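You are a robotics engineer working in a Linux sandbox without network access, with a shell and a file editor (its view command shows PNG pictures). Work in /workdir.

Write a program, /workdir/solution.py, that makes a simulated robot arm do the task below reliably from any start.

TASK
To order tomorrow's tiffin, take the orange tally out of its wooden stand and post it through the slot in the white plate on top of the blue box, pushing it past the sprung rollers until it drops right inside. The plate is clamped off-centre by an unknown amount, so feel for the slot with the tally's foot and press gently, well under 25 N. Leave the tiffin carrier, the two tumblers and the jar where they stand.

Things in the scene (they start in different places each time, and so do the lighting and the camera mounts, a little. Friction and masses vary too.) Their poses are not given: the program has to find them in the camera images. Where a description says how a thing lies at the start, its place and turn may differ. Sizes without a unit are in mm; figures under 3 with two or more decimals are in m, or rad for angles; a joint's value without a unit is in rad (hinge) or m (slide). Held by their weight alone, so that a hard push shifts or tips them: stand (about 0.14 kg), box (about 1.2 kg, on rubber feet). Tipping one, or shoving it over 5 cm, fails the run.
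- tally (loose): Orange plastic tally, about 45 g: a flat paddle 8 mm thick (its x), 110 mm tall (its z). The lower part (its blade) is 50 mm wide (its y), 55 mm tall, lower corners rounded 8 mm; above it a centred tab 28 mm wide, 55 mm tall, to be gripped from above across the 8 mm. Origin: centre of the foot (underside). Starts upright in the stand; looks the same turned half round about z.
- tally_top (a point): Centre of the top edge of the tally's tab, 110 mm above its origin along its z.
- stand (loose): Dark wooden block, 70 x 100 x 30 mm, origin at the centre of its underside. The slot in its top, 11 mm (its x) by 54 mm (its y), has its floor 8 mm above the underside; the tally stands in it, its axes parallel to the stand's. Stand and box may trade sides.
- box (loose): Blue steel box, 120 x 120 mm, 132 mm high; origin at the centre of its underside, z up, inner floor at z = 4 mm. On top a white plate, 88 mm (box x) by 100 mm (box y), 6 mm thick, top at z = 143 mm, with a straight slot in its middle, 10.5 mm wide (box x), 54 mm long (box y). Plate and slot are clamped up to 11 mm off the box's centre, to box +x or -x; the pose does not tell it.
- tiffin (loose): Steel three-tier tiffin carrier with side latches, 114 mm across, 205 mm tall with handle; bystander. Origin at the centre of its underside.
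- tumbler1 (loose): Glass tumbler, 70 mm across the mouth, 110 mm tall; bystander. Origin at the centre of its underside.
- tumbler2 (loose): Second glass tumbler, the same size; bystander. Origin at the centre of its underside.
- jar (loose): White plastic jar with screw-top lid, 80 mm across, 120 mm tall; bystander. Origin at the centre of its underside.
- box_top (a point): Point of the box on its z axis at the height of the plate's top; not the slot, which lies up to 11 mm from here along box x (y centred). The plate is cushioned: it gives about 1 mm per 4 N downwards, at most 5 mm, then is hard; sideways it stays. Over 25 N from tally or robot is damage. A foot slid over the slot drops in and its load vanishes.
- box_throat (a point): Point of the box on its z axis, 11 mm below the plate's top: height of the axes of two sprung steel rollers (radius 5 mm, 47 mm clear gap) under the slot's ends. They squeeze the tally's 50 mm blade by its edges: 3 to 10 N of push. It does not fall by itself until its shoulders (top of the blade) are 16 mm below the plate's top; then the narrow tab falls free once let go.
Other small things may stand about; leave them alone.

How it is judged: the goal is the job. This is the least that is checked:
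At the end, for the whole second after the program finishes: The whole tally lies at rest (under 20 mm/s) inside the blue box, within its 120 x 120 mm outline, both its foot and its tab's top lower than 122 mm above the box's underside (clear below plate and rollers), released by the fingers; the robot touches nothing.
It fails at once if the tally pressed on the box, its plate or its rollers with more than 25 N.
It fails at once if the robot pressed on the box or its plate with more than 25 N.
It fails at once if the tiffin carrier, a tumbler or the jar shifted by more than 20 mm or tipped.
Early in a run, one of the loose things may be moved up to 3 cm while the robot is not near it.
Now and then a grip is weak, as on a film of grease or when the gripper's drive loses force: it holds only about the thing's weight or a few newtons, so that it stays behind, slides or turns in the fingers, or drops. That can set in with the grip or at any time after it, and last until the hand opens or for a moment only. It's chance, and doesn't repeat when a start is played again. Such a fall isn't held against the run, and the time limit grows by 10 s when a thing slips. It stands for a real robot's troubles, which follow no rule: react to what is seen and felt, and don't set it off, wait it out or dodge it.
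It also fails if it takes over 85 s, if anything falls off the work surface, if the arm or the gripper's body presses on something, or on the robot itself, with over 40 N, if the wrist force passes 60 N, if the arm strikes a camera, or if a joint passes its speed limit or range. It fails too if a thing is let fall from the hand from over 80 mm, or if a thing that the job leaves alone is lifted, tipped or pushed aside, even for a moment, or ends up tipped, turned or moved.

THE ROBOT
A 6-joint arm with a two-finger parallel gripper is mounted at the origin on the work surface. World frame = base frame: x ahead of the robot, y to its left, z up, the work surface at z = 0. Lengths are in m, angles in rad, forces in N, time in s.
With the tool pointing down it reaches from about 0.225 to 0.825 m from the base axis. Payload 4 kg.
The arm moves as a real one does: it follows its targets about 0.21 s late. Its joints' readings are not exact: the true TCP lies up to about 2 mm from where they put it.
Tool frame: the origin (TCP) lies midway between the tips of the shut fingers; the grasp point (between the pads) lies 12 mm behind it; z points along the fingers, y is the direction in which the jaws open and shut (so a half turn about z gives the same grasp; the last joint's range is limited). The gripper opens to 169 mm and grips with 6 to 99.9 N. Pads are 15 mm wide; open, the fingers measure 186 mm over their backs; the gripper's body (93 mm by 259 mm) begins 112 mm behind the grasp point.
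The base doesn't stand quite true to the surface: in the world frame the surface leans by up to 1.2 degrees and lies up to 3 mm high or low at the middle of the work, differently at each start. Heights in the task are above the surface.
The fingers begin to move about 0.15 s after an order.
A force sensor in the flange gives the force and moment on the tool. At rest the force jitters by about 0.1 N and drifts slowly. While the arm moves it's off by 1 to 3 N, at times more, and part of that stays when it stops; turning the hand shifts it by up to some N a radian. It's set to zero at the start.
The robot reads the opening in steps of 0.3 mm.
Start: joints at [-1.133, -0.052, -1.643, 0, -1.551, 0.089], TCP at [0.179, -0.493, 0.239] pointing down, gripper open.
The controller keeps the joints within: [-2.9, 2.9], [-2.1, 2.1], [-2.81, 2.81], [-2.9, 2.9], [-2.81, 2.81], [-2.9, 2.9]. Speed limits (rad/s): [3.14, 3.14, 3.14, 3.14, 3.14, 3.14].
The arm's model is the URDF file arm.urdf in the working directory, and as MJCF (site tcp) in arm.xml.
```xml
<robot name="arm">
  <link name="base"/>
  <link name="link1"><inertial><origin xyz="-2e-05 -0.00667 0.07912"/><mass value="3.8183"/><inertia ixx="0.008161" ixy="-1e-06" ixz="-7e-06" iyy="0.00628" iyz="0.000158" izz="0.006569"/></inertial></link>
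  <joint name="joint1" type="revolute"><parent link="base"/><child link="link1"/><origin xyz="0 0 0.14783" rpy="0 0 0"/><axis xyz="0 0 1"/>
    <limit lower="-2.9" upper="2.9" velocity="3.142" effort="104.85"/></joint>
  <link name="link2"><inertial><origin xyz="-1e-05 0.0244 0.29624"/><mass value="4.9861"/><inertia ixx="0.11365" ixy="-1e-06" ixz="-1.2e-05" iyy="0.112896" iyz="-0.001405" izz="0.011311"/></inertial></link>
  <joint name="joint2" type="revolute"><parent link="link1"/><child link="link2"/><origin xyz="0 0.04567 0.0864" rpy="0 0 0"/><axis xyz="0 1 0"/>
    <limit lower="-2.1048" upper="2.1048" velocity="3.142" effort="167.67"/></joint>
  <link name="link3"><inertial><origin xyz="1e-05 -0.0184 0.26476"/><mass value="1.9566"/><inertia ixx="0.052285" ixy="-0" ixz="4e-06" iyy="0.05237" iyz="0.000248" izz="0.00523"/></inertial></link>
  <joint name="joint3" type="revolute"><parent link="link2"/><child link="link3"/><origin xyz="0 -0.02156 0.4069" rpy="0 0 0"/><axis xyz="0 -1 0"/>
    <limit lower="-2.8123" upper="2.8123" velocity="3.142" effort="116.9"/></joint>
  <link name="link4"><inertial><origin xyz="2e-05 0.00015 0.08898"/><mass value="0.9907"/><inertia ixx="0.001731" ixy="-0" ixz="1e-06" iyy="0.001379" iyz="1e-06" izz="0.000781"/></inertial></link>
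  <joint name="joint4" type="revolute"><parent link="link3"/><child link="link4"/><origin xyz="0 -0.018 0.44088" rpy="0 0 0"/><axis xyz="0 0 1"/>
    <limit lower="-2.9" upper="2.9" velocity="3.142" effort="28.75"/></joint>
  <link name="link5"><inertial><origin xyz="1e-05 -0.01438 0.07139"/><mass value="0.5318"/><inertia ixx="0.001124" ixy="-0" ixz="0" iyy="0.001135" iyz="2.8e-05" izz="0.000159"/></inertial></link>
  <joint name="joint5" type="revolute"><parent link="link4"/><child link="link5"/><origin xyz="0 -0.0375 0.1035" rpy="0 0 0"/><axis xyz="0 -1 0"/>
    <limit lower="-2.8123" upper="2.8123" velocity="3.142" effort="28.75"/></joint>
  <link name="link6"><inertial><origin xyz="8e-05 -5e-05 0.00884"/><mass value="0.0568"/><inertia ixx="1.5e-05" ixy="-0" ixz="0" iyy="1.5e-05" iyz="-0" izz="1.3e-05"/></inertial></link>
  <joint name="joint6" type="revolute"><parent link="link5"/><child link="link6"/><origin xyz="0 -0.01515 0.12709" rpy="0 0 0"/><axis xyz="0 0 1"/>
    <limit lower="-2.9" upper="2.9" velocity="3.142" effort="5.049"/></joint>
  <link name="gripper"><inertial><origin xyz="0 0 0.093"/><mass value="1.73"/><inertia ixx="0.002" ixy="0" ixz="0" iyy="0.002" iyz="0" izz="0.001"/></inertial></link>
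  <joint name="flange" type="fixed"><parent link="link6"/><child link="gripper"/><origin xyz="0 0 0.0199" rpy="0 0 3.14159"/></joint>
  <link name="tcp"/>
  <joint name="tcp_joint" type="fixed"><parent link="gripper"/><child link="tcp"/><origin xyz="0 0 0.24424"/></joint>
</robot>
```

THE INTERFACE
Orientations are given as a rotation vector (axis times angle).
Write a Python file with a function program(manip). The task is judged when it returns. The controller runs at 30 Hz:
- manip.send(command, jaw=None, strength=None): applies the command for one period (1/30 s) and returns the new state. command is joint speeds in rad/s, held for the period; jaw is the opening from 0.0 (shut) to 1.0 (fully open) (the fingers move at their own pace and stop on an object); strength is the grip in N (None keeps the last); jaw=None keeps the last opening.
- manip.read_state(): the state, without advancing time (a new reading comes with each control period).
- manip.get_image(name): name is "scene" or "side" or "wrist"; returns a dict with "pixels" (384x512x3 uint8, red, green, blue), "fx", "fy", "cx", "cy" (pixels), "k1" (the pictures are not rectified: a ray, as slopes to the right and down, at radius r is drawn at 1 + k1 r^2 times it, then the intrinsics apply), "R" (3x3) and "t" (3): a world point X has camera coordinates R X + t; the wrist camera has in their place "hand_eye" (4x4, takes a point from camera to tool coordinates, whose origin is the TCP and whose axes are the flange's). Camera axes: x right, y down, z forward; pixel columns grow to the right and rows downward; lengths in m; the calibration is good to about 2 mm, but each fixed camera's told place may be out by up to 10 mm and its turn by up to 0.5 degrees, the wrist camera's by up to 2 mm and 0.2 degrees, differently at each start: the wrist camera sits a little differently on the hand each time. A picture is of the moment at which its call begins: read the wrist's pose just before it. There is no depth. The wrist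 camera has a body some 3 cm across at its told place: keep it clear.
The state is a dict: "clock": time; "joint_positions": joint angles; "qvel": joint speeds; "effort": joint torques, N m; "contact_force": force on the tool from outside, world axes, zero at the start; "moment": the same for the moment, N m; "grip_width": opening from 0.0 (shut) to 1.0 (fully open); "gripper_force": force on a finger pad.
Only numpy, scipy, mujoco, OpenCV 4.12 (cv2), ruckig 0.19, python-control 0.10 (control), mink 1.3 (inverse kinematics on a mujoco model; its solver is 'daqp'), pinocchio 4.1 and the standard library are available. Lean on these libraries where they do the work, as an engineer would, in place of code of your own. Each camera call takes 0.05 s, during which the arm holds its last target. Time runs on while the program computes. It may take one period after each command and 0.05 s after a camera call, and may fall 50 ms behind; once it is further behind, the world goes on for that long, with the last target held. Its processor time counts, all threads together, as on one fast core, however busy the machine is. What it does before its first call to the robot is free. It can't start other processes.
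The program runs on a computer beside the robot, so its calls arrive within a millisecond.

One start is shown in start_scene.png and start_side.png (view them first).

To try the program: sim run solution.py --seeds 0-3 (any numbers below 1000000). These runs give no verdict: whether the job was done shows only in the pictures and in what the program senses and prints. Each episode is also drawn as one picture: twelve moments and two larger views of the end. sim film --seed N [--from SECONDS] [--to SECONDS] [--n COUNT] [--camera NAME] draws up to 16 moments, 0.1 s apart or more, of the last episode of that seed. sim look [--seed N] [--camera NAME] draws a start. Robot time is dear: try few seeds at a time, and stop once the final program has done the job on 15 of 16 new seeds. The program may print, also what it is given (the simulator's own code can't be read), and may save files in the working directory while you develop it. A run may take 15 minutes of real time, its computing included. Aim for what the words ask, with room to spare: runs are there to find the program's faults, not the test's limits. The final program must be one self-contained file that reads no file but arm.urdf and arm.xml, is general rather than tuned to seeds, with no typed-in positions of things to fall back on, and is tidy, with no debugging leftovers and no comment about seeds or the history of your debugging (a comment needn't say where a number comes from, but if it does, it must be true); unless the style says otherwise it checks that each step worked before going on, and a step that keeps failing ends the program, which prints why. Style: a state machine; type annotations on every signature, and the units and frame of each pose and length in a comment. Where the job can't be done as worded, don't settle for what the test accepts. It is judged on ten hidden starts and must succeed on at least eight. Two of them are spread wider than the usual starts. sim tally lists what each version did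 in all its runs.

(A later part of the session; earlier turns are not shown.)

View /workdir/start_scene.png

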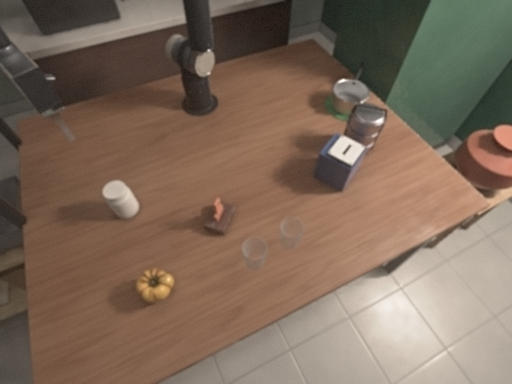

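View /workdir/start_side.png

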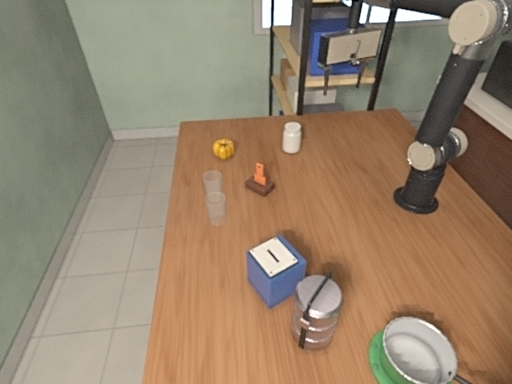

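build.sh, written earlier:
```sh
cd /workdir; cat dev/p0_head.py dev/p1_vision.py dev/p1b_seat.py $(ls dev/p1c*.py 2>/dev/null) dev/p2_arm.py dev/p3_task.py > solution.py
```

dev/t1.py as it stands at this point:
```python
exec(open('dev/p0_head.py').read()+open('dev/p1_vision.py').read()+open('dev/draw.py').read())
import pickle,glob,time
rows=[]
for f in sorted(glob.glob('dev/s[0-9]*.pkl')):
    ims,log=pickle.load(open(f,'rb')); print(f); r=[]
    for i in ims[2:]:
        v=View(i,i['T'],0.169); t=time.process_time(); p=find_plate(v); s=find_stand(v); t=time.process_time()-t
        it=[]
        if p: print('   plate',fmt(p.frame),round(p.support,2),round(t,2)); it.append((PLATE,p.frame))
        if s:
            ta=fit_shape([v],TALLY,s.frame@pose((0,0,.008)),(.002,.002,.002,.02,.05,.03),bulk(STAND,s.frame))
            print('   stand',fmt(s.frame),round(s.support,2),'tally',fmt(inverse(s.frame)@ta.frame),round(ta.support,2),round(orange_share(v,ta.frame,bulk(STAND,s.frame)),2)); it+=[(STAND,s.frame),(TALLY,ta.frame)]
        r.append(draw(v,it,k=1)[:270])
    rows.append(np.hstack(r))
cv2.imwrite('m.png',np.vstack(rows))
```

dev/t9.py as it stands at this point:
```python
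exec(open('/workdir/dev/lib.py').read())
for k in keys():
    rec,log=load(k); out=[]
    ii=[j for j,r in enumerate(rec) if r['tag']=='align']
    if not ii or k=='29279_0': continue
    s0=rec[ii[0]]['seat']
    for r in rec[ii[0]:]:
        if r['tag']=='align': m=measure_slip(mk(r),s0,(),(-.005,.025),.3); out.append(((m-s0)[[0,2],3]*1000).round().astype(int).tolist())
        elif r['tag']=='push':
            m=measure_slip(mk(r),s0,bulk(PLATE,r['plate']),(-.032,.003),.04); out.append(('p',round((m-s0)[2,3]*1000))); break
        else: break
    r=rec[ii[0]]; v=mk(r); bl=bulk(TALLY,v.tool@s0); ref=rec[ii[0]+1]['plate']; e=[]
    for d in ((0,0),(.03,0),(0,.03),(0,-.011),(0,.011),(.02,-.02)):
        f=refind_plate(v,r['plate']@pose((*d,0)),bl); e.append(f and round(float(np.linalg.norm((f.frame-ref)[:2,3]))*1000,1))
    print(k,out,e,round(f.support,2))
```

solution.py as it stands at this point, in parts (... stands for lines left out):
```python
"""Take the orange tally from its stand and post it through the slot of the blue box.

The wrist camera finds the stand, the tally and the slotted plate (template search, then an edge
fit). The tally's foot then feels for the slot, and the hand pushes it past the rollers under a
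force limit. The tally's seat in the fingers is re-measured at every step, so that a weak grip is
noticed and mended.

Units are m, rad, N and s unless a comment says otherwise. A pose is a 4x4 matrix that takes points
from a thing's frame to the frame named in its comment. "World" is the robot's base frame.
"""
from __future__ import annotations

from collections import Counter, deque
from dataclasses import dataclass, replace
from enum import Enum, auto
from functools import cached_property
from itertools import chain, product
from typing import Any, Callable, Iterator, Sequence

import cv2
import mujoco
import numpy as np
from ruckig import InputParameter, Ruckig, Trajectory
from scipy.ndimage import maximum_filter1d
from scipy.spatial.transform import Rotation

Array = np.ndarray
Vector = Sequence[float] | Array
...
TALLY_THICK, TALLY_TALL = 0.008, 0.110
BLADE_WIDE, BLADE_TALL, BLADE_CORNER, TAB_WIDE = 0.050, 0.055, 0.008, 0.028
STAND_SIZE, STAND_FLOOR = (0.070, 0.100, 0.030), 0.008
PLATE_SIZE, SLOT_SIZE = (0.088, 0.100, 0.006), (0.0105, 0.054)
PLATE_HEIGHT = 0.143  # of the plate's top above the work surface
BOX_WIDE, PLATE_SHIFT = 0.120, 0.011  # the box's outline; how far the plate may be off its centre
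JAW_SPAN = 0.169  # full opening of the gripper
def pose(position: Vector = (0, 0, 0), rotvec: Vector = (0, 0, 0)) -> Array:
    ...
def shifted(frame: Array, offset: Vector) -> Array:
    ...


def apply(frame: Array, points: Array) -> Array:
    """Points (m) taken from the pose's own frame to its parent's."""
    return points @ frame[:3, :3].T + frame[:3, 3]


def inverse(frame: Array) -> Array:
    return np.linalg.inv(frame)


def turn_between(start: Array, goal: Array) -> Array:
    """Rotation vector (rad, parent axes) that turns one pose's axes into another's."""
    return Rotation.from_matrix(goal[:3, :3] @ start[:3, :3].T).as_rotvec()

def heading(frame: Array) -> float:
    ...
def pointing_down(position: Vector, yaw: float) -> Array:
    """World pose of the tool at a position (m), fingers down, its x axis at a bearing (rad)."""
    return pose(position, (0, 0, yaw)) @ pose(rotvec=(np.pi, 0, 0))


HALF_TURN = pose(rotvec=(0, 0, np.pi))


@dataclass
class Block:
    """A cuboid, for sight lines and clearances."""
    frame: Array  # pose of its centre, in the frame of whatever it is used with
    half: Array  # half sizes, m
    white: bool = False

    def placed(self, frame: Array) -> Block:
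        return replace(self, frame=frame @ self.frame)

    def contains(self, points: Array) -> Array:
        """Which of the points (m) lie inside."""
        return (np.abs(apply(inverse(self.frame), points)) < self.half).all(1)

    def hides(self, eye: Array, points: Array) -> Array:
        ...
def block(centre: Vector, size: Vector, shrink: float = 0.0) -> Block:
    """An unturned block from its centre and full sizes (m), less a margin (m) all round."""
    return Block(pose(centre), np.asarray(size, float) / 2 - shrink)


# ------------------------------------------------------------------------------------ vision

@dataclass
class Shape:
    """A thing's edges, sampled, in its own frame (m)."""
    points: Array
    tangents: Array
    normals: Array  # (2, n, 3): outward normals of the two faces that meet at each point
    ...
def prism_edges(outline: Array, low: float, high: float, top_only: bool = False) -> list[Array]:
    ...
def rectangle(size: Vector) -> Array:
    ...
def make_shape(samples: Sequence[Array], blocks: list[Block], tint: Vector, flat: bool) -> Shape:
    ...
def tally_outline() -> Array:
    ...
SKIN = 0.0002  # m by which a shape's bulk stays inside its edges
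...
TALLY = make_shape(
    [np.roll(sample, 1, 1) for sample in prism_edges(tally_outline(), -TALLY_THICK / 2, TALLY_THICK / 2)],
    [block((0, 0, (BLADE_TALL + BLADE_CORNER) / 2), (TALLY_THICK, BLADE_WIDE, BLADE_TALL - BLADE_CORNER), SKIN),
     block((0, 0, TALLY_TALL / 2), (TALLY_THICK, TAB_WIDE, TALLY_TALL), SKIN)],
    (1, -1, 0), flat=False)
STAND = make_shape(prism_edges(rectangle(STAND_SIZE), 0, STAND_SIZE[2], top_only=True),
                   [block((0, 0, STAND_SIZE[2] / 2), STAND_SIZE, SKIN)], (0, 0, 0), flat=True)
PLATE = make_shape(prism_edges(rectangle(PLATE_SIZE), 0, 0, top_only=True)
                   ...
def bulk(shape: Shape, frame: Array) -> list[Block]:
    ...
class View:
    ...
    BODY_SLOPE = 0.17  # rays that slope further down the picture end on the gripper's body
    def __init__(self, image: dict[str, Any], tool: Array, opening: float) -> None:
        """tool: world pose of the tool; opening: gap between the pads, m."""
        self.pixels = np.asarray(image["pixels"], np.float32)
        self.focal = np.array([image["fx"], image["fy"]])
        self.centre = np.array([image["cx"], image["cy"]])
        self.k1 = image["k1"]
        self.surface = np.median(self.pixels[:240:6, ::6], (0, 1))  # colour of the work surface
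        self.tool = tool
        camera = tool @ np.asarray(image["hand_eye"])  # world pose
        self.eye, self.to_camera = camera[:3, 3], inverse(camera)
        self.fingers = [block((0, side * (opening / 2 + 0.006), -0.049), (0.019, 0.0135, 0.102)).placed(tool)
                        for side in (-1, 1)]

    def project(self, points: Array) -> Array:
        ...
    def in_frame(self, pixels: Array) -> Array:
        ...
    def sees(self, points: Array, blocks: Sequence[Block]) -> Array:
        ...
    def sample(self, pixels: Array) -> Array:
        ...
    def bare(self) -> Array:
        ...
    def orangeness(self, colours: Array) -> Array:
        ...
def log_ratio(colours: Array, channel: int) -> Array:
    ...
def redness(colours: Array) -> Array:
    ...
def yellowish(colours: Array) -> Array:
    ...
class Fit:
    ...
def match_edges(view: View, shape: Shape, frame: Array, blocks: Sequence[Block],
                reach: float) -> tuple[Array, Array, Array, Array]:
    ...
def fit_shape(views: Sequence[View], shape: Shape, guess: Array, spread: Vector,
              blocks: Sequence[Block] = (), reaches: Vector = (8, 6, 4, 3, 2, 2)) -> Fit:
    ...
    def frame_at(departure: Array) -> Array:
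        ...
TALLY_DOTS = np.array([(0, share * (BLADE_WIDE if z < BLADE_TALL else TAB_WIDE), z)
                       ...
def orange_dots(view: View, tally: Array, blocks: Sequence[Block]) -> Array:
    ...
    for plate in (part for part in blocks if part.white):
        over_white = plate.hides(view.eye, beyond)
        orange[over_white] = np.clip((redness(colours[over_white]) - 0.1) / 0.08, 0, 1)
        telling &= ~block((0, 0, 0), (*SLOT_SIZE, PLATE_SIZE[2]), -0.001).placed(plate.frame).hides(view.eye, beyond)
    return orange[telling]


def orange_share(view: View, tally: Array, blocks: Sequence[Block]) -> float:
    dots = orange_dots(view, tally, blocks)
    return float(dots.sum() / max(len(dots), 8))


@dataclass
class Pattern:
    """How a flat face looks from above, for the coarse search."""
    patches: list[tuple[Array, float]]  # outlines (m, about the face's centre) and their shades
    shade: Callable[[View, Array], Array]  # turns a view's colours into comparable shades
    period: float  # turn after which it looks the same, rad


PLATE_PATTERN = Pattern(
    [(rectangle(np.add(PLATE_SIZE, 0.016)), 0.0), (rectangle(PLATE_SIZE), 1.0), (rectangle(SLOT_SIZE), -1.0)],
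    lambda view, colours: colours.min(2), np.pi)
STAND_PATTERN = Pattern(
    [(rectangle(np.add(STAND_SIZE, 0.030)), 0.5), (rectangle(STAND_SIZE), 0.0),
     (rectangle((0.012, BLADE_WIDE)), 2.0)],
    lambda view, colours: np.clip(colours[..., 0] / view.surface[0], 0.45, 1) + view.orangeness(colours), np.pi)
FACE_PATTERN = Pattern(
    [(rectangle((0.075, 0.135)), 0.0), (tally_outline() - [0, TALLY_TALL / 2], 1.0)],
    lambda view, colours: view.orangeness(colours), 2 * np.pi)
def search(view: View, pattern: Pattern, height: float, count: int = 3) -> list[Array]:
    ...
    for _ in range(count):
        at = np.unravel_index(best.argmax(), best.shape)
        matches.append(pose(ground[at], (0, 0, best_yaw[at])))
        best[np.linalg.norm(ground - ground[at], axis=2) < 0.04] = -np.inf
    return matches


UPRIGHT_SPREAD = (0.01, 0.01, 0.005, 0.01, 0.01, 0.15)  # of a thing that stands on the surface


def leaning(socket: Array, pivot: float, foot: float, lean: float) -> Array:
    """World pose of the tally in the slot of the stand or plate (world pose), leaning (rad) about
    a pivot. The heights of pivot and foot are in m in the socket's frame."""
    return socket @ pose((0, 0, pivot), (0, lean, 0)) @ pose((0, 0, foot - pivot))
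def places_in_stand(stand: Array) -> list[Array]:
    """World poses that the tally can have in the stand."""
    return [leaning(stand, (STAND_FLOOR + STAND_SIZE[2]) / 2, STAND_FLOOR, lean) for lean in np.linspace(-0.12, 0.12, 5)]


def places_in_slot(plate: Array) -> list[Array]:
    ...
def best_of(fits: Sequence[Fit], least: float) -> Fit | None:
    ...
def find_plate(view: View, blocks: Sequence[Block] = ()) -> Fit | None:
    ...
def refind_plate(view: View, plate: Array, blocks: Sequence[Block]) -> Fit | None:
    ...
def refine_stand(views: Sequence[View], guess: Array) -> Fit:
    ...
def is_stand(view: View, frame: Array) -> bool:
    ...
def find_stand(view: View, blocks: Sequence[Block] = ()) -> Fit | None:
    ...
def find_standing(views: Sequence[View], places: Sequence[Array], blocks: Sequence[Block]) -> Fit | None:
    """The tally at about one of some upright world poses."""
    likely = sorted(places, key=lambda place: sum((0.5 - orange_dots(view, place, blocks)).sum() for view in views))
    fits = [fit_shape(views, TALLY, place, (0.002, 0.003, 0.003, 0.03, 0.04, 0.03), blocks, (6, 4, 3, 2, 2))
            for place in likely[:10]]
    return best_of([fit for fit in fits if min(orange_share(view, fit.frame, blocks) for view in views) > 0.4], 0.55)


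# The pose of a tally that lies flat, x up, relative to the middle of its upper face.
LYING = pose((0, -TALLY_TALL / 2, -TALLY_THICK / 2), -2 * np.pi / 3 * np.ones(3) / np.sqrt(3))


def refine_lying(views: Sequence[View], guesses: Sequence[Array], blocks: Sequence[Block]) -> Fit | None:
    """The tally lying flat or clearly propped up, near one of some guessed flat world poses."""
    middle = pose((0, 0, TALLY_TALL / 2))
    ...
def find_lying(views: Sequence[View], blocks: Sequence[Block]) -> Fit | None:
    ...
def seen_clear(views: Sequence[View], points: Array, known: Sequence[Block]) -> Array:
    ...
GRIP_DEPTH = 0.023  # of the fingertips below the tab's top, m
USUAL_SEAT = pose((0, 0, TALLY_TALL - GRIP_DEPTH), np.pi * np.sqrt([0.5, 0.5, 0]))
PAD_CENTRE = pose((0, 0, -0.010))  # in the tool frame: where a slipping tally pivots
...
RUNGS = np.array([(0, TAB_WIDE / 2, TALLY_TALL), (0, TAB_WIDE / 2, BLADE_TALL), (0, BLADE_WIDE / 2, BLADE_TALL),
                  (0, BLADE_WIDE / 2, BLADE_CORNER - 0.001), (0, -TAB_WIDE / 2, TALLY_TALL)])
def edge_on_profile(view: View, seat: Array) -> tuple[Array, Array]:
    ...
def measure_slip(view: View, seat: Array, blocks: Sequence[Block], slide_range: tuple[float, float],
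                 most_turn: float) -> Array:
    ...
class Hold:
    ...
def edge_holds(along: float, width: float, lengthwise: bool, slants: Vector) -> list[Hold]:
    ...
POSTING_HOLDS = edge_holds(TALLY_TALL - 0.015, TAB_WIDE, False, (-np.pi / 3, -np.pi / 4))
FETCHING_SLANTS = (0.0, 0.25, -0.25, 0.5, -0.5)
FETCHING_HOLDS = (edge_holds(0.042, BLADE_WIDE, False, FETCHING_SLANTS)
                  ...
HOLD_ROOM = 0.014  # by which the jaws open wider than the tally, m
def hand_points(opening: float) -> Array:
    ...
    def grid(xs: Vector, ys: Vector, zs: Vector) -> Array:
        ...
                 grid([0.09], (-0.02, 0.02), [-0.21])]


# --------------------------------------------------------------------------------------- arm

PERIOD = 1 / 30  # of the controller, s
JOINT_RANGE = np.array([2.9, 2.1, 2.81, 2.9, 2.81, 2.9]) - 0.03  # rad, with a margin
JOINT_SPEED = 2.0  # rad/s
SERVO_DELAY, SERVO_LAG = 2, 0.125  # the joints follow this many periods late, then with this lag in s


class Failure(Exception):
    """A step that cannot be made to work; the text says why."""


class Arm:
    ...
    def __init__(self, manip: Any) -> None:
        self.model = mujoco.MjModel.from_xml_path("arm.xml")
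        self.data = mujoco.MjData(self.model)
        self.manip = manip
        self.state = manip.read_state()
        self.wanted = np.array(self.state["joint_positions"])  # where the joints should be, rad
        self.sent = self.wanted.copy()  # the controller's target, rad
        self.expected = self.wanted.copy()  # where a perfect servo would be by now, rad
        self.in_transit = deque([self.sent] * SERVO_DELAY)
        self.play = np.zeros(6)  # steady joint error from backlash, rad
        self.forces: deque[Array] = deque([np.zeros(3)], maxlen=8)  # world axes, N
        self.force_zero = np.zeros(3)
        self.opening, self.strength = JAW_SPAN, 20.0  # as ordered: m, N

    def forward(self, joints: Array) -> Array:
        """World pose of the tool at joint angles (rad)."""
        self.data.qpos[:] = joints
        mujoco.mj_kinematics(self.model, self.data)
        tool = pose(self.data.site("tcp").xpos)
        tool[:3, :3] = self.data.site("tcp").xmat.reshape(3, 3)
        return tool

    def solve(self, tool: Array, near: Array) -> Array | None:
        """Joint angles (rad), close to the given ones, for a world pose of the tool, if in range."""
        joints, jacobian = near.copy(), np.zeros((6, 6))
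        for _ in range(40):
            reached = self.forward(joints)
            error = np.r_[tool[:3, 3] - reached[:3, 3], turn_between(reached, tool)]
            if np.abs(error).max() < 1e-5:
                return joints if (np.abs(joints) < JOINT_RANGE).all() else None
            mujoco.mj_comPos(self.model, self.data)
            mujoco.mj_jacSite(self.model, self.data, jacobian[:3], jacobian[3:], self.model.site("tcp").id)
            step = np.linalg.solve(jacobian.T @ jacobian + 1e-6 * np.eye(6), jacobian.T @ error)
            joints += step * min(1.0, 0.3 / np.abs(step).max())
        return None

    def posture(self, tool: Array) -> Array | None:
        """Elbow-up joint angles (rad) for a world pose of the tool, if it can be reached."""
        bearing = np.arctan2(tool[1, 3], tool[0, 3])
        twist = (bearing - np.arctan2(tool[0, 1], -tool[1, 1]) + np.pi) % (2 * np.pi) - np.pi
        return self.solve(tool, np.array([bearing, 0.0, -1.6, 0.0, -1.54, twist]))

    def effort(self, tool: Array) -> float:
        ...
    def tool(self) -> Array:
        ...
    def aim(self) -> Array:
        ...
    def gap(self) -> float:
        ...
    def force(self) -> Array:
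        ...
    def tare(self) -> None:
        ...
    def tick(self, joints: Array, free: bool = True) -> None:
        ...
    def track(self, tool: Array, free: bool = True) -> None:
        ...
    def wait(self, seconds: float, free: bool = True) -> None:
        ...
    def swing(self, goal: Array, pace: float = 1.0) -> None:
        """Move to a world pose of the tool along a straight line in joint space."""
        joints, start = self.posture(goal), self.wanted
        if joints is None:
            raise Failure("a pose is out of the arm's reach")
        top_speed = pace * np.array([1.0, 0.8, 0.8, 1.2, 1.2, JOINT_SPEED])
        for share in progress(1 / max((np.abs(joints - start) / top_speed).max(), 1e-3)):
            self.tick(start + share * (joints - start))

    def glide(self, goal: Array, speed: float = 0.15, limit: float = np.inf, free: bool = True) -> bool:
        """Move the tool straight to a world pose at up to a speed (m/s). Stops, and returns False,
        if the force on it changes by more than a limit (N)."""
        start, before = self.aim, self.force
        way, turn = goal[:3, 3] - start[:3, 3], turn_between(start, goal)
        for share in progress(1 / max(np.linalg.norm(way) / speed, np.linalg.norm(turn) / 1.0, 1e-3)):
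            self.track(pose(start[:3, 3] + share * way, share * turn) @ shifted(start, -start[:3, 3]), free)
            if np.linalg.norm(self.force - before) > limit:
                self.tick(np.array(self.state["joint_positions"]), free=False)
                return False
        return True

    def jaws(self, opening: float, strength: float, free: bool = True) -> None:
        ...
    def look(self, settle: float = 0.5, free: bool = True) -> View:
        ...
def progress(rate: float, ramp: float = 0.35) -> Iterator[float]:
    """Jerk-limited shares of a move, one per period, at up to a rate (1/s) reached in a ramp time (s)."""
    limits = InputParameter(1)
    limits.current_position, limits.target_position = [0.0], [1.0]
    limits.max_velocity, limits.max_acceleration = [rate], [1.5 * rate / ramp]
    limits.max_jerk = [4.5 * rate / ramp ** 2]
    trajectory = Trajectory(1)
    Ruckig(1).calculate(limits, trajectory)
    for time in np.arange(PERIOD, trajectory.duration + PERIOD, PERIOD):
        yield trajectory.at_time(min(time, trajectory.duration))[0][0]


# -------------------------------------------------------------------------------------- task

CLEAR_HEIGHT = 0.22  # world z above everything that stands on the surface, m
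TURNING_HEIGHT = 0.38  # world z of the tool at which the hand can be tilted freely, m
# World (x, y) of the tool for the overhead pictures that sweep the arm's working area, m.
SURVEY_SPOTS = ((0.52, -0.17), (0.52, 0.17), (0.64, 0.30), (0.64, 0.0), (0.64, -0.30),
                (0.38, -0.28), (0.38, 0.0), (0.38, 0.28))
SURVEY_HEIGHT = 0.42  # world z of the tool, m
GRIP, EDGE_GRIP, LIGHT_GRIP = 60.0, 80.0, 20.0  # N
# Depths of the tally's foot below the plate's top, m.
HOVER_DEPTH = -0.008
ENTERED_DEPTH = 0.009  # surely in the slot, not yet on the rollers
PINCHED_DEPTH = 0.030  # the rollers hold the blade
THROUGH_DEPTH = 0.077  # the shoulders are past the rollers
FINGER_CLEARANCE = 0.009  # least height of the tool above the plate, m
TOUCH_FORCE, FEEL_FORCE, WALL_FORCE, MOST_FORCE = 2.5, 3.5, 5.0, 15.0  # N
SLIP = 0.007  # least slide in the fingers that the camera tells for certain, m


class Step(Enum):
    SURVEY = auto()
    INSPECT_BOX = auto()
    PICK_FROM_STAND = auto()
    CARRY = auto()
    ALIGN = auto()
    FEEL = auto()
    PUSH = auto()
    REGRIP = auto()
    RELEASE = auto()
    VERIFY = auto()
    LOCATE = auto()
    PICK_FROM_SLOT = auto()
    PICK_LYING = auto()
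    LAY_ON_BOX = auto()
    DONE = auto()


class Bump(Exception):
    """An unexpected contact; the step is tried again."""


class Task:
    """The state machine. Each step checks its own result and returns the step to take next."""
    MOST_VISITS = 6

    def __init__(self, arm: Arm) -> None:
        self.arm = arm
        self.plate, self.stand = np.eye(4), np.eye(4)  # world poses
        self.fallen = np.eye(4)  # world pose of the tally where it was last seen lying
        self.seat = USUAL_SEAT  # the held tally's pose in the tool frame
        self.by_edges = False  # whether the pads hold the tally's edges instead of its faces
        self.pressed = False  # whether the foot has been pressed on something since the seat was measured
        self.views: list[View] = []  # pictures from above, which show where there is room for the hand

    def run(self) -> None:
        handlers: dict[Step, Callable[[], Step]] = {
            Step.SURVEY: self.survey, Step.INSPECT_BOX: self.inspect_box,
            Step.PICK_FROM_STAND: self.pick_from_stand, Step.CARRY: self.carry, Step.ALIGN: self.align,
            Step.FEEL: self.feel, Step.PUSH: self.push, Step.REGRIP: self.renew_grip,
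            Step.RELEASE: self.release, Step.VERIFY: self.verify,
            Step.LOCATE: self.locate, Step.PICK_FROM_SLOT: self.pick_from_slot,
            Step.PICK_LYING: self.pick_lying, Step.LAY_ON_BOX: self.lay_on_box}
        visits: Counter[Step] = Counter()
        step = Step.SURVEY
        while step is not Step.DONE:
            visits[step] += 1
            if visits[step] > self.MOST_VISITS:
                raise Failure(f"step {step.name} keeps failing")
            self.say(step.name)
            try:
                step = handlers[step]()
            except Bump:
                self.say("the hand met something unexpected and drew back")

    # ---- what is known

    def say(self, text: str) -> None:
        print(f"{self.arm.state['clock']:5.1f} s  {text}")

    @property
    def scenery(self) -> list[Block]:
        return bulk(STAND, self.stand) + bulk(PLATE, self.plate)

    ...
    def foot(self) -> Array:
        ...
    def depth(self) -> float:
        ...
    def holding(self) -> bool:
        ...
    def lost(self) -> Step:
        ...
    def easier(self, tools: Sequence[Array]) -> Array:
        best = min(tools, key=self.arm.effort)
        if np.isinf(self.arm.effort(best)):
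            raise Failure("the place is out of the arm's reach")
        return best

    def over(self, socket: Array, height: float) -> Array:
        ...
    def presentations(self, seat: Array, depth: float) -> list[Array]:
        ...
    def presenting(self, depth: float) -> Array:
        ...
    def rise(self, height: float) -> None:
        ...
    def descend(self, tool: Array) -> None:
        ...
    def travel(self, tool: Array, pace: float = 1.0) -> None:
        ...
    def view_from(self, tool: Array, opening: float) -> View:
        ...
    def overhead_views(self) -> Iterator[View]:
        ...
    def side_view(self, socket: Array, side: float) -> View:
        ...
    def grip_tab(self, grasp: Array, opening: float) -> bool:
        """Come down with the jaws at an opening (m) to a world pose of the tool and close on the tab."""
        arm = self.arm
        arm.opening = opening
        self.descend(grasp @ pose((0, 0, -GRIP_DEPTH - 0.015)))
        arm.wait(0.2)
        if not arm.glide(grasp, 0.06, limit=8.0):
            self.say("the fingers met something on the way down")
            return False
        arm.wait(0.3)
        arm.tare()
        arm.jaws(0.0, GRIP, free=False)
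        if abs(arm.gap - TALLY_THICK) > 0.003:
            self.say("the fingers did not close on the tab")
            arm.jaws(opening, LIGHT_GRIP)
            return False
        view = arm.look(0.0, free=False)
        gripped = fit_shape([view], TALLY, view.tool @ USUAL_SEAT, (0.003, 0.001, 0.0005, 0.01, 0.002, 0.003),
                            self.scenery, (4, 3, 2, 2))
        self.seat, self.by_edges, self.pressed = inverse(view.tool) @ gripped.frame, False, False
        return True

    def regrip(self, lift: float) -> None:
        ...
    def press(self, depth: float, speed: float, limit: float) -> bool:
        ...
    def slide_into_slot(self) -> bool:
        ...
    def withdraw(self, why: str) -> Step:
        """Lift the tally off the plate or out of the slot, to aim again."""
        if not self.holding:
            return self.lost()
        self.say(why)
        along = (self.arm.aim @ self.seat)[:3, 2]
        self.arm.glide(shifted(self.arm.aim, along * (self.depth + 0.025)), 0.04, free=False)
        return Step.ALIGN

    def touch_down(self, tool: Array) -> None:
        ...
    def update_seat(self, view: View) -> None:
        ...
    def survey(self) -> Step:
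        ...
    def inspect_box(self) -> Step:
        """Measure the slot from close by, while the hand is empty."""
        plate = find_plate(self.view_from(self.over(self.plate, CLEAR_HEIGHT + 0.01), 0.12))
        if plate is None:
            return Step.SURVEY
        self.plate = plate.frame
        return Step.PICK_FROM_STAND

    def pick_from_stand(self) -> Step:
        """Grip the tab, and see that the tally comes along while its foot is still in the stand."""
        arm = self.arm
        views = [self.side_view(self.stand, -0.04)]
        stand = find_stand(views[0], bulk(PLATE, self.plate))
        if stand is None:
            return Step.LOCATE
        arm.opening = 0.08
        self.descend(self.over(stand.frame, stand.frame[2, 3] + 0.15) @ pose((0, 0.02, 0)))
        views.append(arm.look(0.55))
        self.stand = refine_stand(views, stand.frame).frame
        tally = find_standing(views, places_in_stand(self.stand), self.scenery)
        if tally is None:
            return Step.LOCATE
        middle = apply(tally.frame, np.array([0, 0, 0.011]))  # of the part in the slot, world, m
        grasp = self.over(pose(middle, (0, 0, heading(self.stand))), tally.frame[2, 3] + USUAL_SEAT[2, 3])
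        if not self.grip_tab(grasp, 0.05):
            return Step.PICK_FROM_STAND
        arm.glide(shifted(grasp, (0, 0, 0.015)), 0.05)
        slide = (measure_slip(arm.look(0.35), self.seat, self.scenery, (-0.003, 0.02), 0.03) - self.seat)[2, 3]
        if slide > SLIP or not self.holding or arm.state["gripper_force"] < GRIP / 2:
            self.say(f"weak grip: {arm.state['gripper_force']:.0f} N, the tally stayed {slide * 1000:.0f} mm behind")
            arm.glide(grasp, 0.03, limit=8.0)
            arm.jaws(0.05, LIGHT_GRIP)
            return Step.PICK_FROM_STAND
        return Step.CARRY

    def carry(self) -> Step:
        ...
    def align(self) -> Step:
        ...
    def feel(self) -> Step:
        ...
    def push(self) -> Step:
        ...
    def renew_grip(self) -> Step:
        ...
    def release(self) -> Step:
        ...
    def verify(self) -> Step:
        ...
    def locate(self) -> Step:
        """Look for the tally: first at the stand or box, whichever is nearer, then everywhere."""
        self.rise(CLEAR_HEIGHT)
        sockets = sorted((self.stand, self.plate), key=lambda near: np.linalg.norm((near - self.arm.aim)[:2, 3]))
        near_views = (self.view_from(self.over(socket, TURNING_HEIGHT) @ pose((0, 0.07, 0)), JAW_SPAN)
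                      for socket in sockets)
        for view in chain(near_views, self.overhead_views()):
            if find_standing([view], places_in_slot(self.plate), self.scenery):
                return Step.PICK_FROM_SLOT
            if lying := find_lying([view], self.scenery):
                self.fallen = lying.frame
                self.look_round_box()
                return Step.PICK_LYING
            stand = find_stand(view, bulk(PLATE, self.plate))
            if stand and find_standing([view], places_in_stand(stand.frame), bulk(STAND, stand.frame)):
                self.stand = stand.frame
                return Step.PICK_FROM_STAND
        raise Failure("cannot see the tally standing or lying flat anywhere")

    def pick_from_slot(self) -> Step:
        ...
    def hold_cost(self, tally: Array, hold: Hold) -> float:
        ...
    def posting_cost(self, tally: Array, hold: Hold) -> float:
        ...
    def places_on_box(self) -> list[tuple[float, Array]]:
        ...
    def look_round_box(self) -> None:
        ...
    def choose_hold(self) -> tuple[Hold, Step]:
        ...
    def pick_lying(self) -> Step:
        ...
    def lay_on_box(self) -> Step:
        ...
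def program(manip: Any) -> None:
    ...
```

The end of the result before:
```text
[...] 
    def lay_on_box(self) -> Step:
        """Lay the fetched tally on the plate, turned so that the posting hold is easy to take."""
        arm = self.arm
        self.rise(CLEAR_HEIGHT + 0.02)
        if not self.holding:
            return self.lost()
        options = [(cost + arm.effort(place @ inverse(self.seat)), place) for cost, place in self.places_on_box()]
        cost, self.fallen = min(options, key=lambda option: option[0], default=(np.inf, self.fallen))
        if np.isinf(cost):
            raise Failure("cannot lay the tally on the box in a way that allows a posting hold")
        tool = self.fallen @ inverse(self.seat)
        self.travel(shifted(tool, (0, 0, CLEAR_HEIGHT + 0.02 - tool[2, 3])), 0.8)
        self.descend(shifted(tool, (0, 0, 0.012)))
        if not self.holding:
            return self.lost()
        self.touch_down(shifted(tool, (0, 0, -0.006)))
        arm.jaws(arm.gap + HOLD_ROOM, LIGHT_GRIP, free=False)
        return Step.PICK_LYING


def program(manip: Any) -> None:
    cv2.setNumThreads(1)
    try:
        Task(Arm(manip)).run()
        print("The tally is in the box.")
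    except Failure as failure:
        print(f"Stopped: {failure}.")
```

```bash
cd /workdir; cp solution.py dev/prev.py; python3 - <<'E'
def rep(s,a,b):
    assert a in s,a; return s.replace(a,b)
s=open('dev/p3_task.py').read()
s=rep(s,"            arm.glide(grasp, 0.03, limit=8.0)\n","            arm.glide(shifted(grasp, (0, 0, np.clip(slide + 0.005, 0.005, 0.015))), 0.015, limit=3.0)\n")
s=rep(s,"arm.glide(grasp, 0.06, limit=8.0)","arm.glide(grasp, 0.04, limit=6.0)")
s=rep(s,"""        self.arm.glide(shifted(self.arm.aim, along * (self.depth + 0.025)), 0.04, free=False)
        return Step.ALIGN
""","""        out = self.arm.glide(shifted(self.arm.aim, along * (self.depth + 0.025)), 0.03, limit=28.0, free=False)
        return Step.ALIGN if out else Step.RELEASE
""")
s=rep(s,"""        self.say(why)
        along = (self.arm.aim @ self.seat)[:3, 2]
""","""        self.say(why)
        along = (self.arm.aim @ self.seat)[:3, 2]
        self.arm.glide(shifted(self.arm.aim, along * 0.005), 0.02, free=False)  # takes the load off
""").replace("limit=28.0","limit=MOST_FORCE").replace("self.depth + 0.025","self.depth + 0.02")
s=rep(s,'to aim again."""','to aim again. If it is caught, let it go."""')
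s=rep(s,"""        stand = find_stand(views[0], bulk(PLATE, self.plate))
        if stand is None:
""","""        stand = find_filled_stand(views[0], bulk(PLATE, self.plate))
        if stand is None:
""")
s=rep(s,"""            stand = find_stand(view, bulk(PLATE, self.plate))
            if stand and find_standing([view], places_in_stand(stand.frame), bulk(STAND, stand.frame)):
                self.stand = stand.frame
                return Step.PICK_FROM_STAND
""","")
s=rep(s,"""            if lying := find_lying([view]""","""            if stand := find_filled_stand(view, bulk(PLATE, self.plate)):
                self.stand = stand.frame
                return Step.PICK_FROM_STAND
            if lying := find_lying([view]""")
s=rep(s,"""        near_views = (self.view_from(self.over(socket, TURNING_HEIGHT) @ pose((0, 0.07, 0)), JAW_SPAN)
                      for socket in sockets)
""","""        spots = [self.over(pose(socket[:3, 3] * 0.88, (0, 0, heading(socket))), TURNING_HEIGHT) for socket in sockets]
        near_views = (self.view_from(spot, JAW_SPAN) for spot in spots)  # from a little nearer the base
""")
s=rep(s,"""-> Array:
        best = min(tools""",'''-> Array:
        """The one of several poses that the arm takes with the least effort."""
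        best = min(tools''')
s=rep(s,'''    def scenery(self) -> list[Block]:
''','''    def scenery(self) -> list[Block]:
        """The bulk of the stand and the box, in the world."""
''')
open('dev/p3_task.py','w').write(s)

s=open('dev/p1_vision.py').read()
s=rep(s,'''    return [leaning(stand, (STAND_FLOOR + STAND_SIZE[2]) / 2, STAND_FLOOR, lean) for lean in np.linspace(-0.12, 0.12, 5)]''',
'''    pivot = (STAND_FLOOR + STAND_SIZE[2]) / 2
    return [leaning(stand, pivot, STAND_FLOOR, lean) for lean in np.linspace(-0.12, 0.12, 5)]''')
s=rep(s,'''# The pose of a tally that lies flat''','''def find_filled_stand(view: View, blocks: Sequence[Block]) -> Fit | None:
    """The stand, if the tally's own edges also show in it."""
    stand = find_stand(view, blocks)
    filled = stand and find_standing([view], places_in_stand(stand.frame), bulk(STAND, stand.frame))
    return stand if filled else None


# The pose of a tally that lies flat''')
s=rep(s,"PLATE_PATTERN = Pattern(",'''def plate_shade(view: View, colours: Array) -> Array:
    """High on white."""
    return colours.min(2)


def stand_shade(view: View, colours: Array) -> Array:
    """Low on dark wood, middling on the work surface, high on the tally."""
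    return np.clip(colours[..., 0] / view.surface[0], 0.45, 1) + view.orangeness(colours)


PLATE_PATTERN = Pattern(''')
s=rep(s,"lambda view, colours: colours.min(2)","plate_shade")
s=rep(s,"lambda view, colours: np.clip(colours[..., 0] / view.surface[0], 0.45, 1) + view.orangeness(colours)","stand_shade")
s=rep(s,"lambda view, colours: view.orangeness(colours)","View.orangeness")
s=rep(s,'''blocks: Sequence[Block]) -> float:
    dots''','''blocks: Sequence[Block]) -> float:
    """How orange the picture is, 0 to 1, where the tally would show at a world pose."""
    dots''')
s=rep(s,"# of a thing that stands on the surface","# m and rad, for a thing that stands on the surface")
s=rep(s,"        self.tool = tool\n","        self.tool = tool  # world pose\n")
s=rep(s,"        self.eye, self.to_camera = camera[:3, 3], inverse(camera)\n","        self.eye = camera[:3, 3]  # world, m\n        self.to_camera = inverse(camera)\n")
s=rep(s,"# The pose of a tally that lies flat, x up, relative to the middle of its upper face.","# Pose of a tally that lies flat, x up, in a level frame at the middle of its upper face.")
open('dev/p1_vision.py','w').write(s)

s=open('dev/p2_arm.py').read()
a=s.index("    def forward("); b=s.index("    def posture(")
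s=s[:a]+'''    def forward(self, joints: Array) -> Array:
        """World pose of the tool at joint angles (rad)."""
        self.model.update(joints)
        return self.model.get_transform_frame_to_world("tcp", "site").as_matrix()

    def solve(self, tool: Array, near: Array) -> Array | None:
        """Joint angles (rad), close to the given ones, for a world pose of the tool, if in range."""
        self.reach.set_target(mink.SE3.from_matrix(tool))
        self.model.update(near)
        for _ in range(40):
            if np.abs(self.reach.compute_error(self.model)).max() < 1e-5:
                return self.model.q if (np.abs(self.model.q) < JOINT_RANGE).all() else None
            step = mink.solve_ik(self.model, [self.reach], 1.0, "daqp", damping=1e-6, limits=[])
            self.model.integrate_inplace(step, min(1.0, 0.3 / np.abs(step).max()))
        return None

'''+s[b:]
s=rep(s,'''        self.model = mujoco.MjModel.from_xml_path("arm.xml")
        self.data = mujoco.MjData(self.model)
''','''        self.model = mink.Configuration(mujoco.MjModel.from_xml_path("arm.xml"))
        self.reach = mink.FrameTask("tcp", "site", position_cost=1.0, orientation_cost=1.0)
''')
s=rep(s,"        self.force_zero = np.zeros(3)\n","        self.force_zero = np.zeros(3)  # world axes, N\n")
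s=rep(s,"deque([self.sent] * SERVO_DELAY)\n","deque([self.sent] * SERVO_DELAY)  # targets not yet acted on, rad\n")
s=rep(s,"JOINT_SPEED = 2.0  # rad/s\n","SWING_SPEEDS = np.array([1.0, 0.8, 0.8, 1.2, 1.2, 2.0])  # of the joints, rad/s\n")
s=rep(s,"        top_speed = pace * np.array([1.0, 0.8, 0.8, 1.2, 1.2, JOINT_SPEED])\n","").replace("/ top_speed)","/ (pace * SWING_SPEEDS))")
s=rep(s,"along a straight line in joint space.","along a straight line in joint space, at a share of full pace.")
s=rep(s,"np.linalg.norm(turn) / 1.0","np.linalg.norm(turn) / TURN_SPEED").replace("SERVO_DELAY, SERVO_LAG =","TURN_SPEED = 1.0  # of the tool in straight moves, rad/s\nSERVO_DELAY, SERVO_LAG =")
open('dev/p2_arm.py','w').write(s)
s=open('dev/p0_head.py').read()
s=rep(s,"import mujoco\n","import mink\nimport mujoco\n")
s=rep(s,"def inverse(frame: Array) -> Array:\n",'def inverse(frame: Array) -> Array:\n    """The pose of the parent frame in the pose\'s own."""\n')
s=rep(s,"    def placed(self, frame: Array) -> Block:\n",'    def placed(self, frame: Array) -> Block:\n        """The same block in the parent frame of a pose."""\n')
s=rep(s,"    white: bool = False\n","    white: bool = False  # marks the plate\n")
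s=rep(s,"noticed and mended.","noticed and mended. A dropped tally is found again, laid on the box and posted with a slanted hand.")
open('dev/p0_head.py','w').write(s)
E
sh dev/build.sh; awk 'length>120' solution.py; python3 -m pyflakes solution.py 2>&1 | head; cat > dev/t9.py <<'E'
import logging
old={}; exec(open('/workdir/dev/prev.py').read().replace('@dataclass','@dataclass'),old.setdefault('g',globals().copy()))
exec(open('/workdir/dev/lib.py').read())
class M:
    def read_state(s): return dict(joint_positions=np.array([0,0,-1.6,0,-1.54,0.]),clock=0,grip_width=0)
a=Arm(M()); b=old['g']['Arm'](M()); rng=np.random.default_rng(0); d=0; ta=0; n=0
for i in range(300):
    T=pointing_down((rng.uniform(.33,.75),rng.uniform(-.4,.4),rng.uniform(0,.4)),rng.uniform(-3,3))@pose(rotvec=(0,rng.choice([0,0,.5,-.5,1,-1]),0))
    t=time.process_time(); x=a.effort(T); ta+=time.process_time()-t; y=b.effort(T); n+=np.isfinite(x)
    d+= not(x==y or abs(x-y)<1e-2)
print('differ',d,'finite',n,'ms',ta/300*1000)
for k in keys():
    rec,log=load(k); R=[r for r in rec if r['tag']=='view_from']; i=[j for j,r in enumerate(rec) if r['tag']=='pick_from_stand']
    if not i: continue
    r=rec[i[0]-1]; v=mk(r); s=find_stand(v); f=find_standing([v],places_in_stand(s.frame),bulk(STAND,s.frame)); print(k,round(s.support,2),f and (round(f.support,2),round(orange_share(v,f.frame,bulk(STAND,s.frame)),2)),end=' | ')
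E
OMP_NUM_THREADS=1 python3 dev/t9.py 2>&1 | tail -8
```

```text
differ 0 finite 234 ms 1.1793470099999914
31686_0 0.95 (0.78, 0.96) | 28691_0 0.91 (0.91, 1.0) | 29869_0 1.0 (0.8, 0.86) | 29279_0 0.78 (0.9, 0.91) | 28691_1 0.91 (0.88, 0.99) | 29869_1 0.98 (0.81, 0.85) | 29279_1 0.77 (0.87, 0.89) | 33182_0 0.89 (0.96, 0.99) | 31065_0 0.88 (0.86, 0.92) | 29869_2 0.94 (0.72, 0.87) | 33182_1 0.89 (0.98, 0.99) | 29844_0 0.92 (0.95, 0.82) | 33182_2 0.91 (0.94, 1.0) | 32729_0 0.81 (0.85, 0.96) | 30612_0 0.78 (0.92, 0.98) | 25022_0 0.84 (0.9, 0.99) | 27381_0 0.94 (0.94, 1.0) | 31071_0 0.91 (0.85, 0.99) | 29384_0 0.73 None | 30279_0 0.86 (0.86, 0.64) | 29492_0 0.81 (0.86, 0.89) | 25259_0 0.97 (0.82, 0.96) | 26045_0 0.86 (0.92, 0.93) | 31936_0 0.94 (0.74, 0.83) | 27218_0 0.95 (0.91, 0.9) |
```

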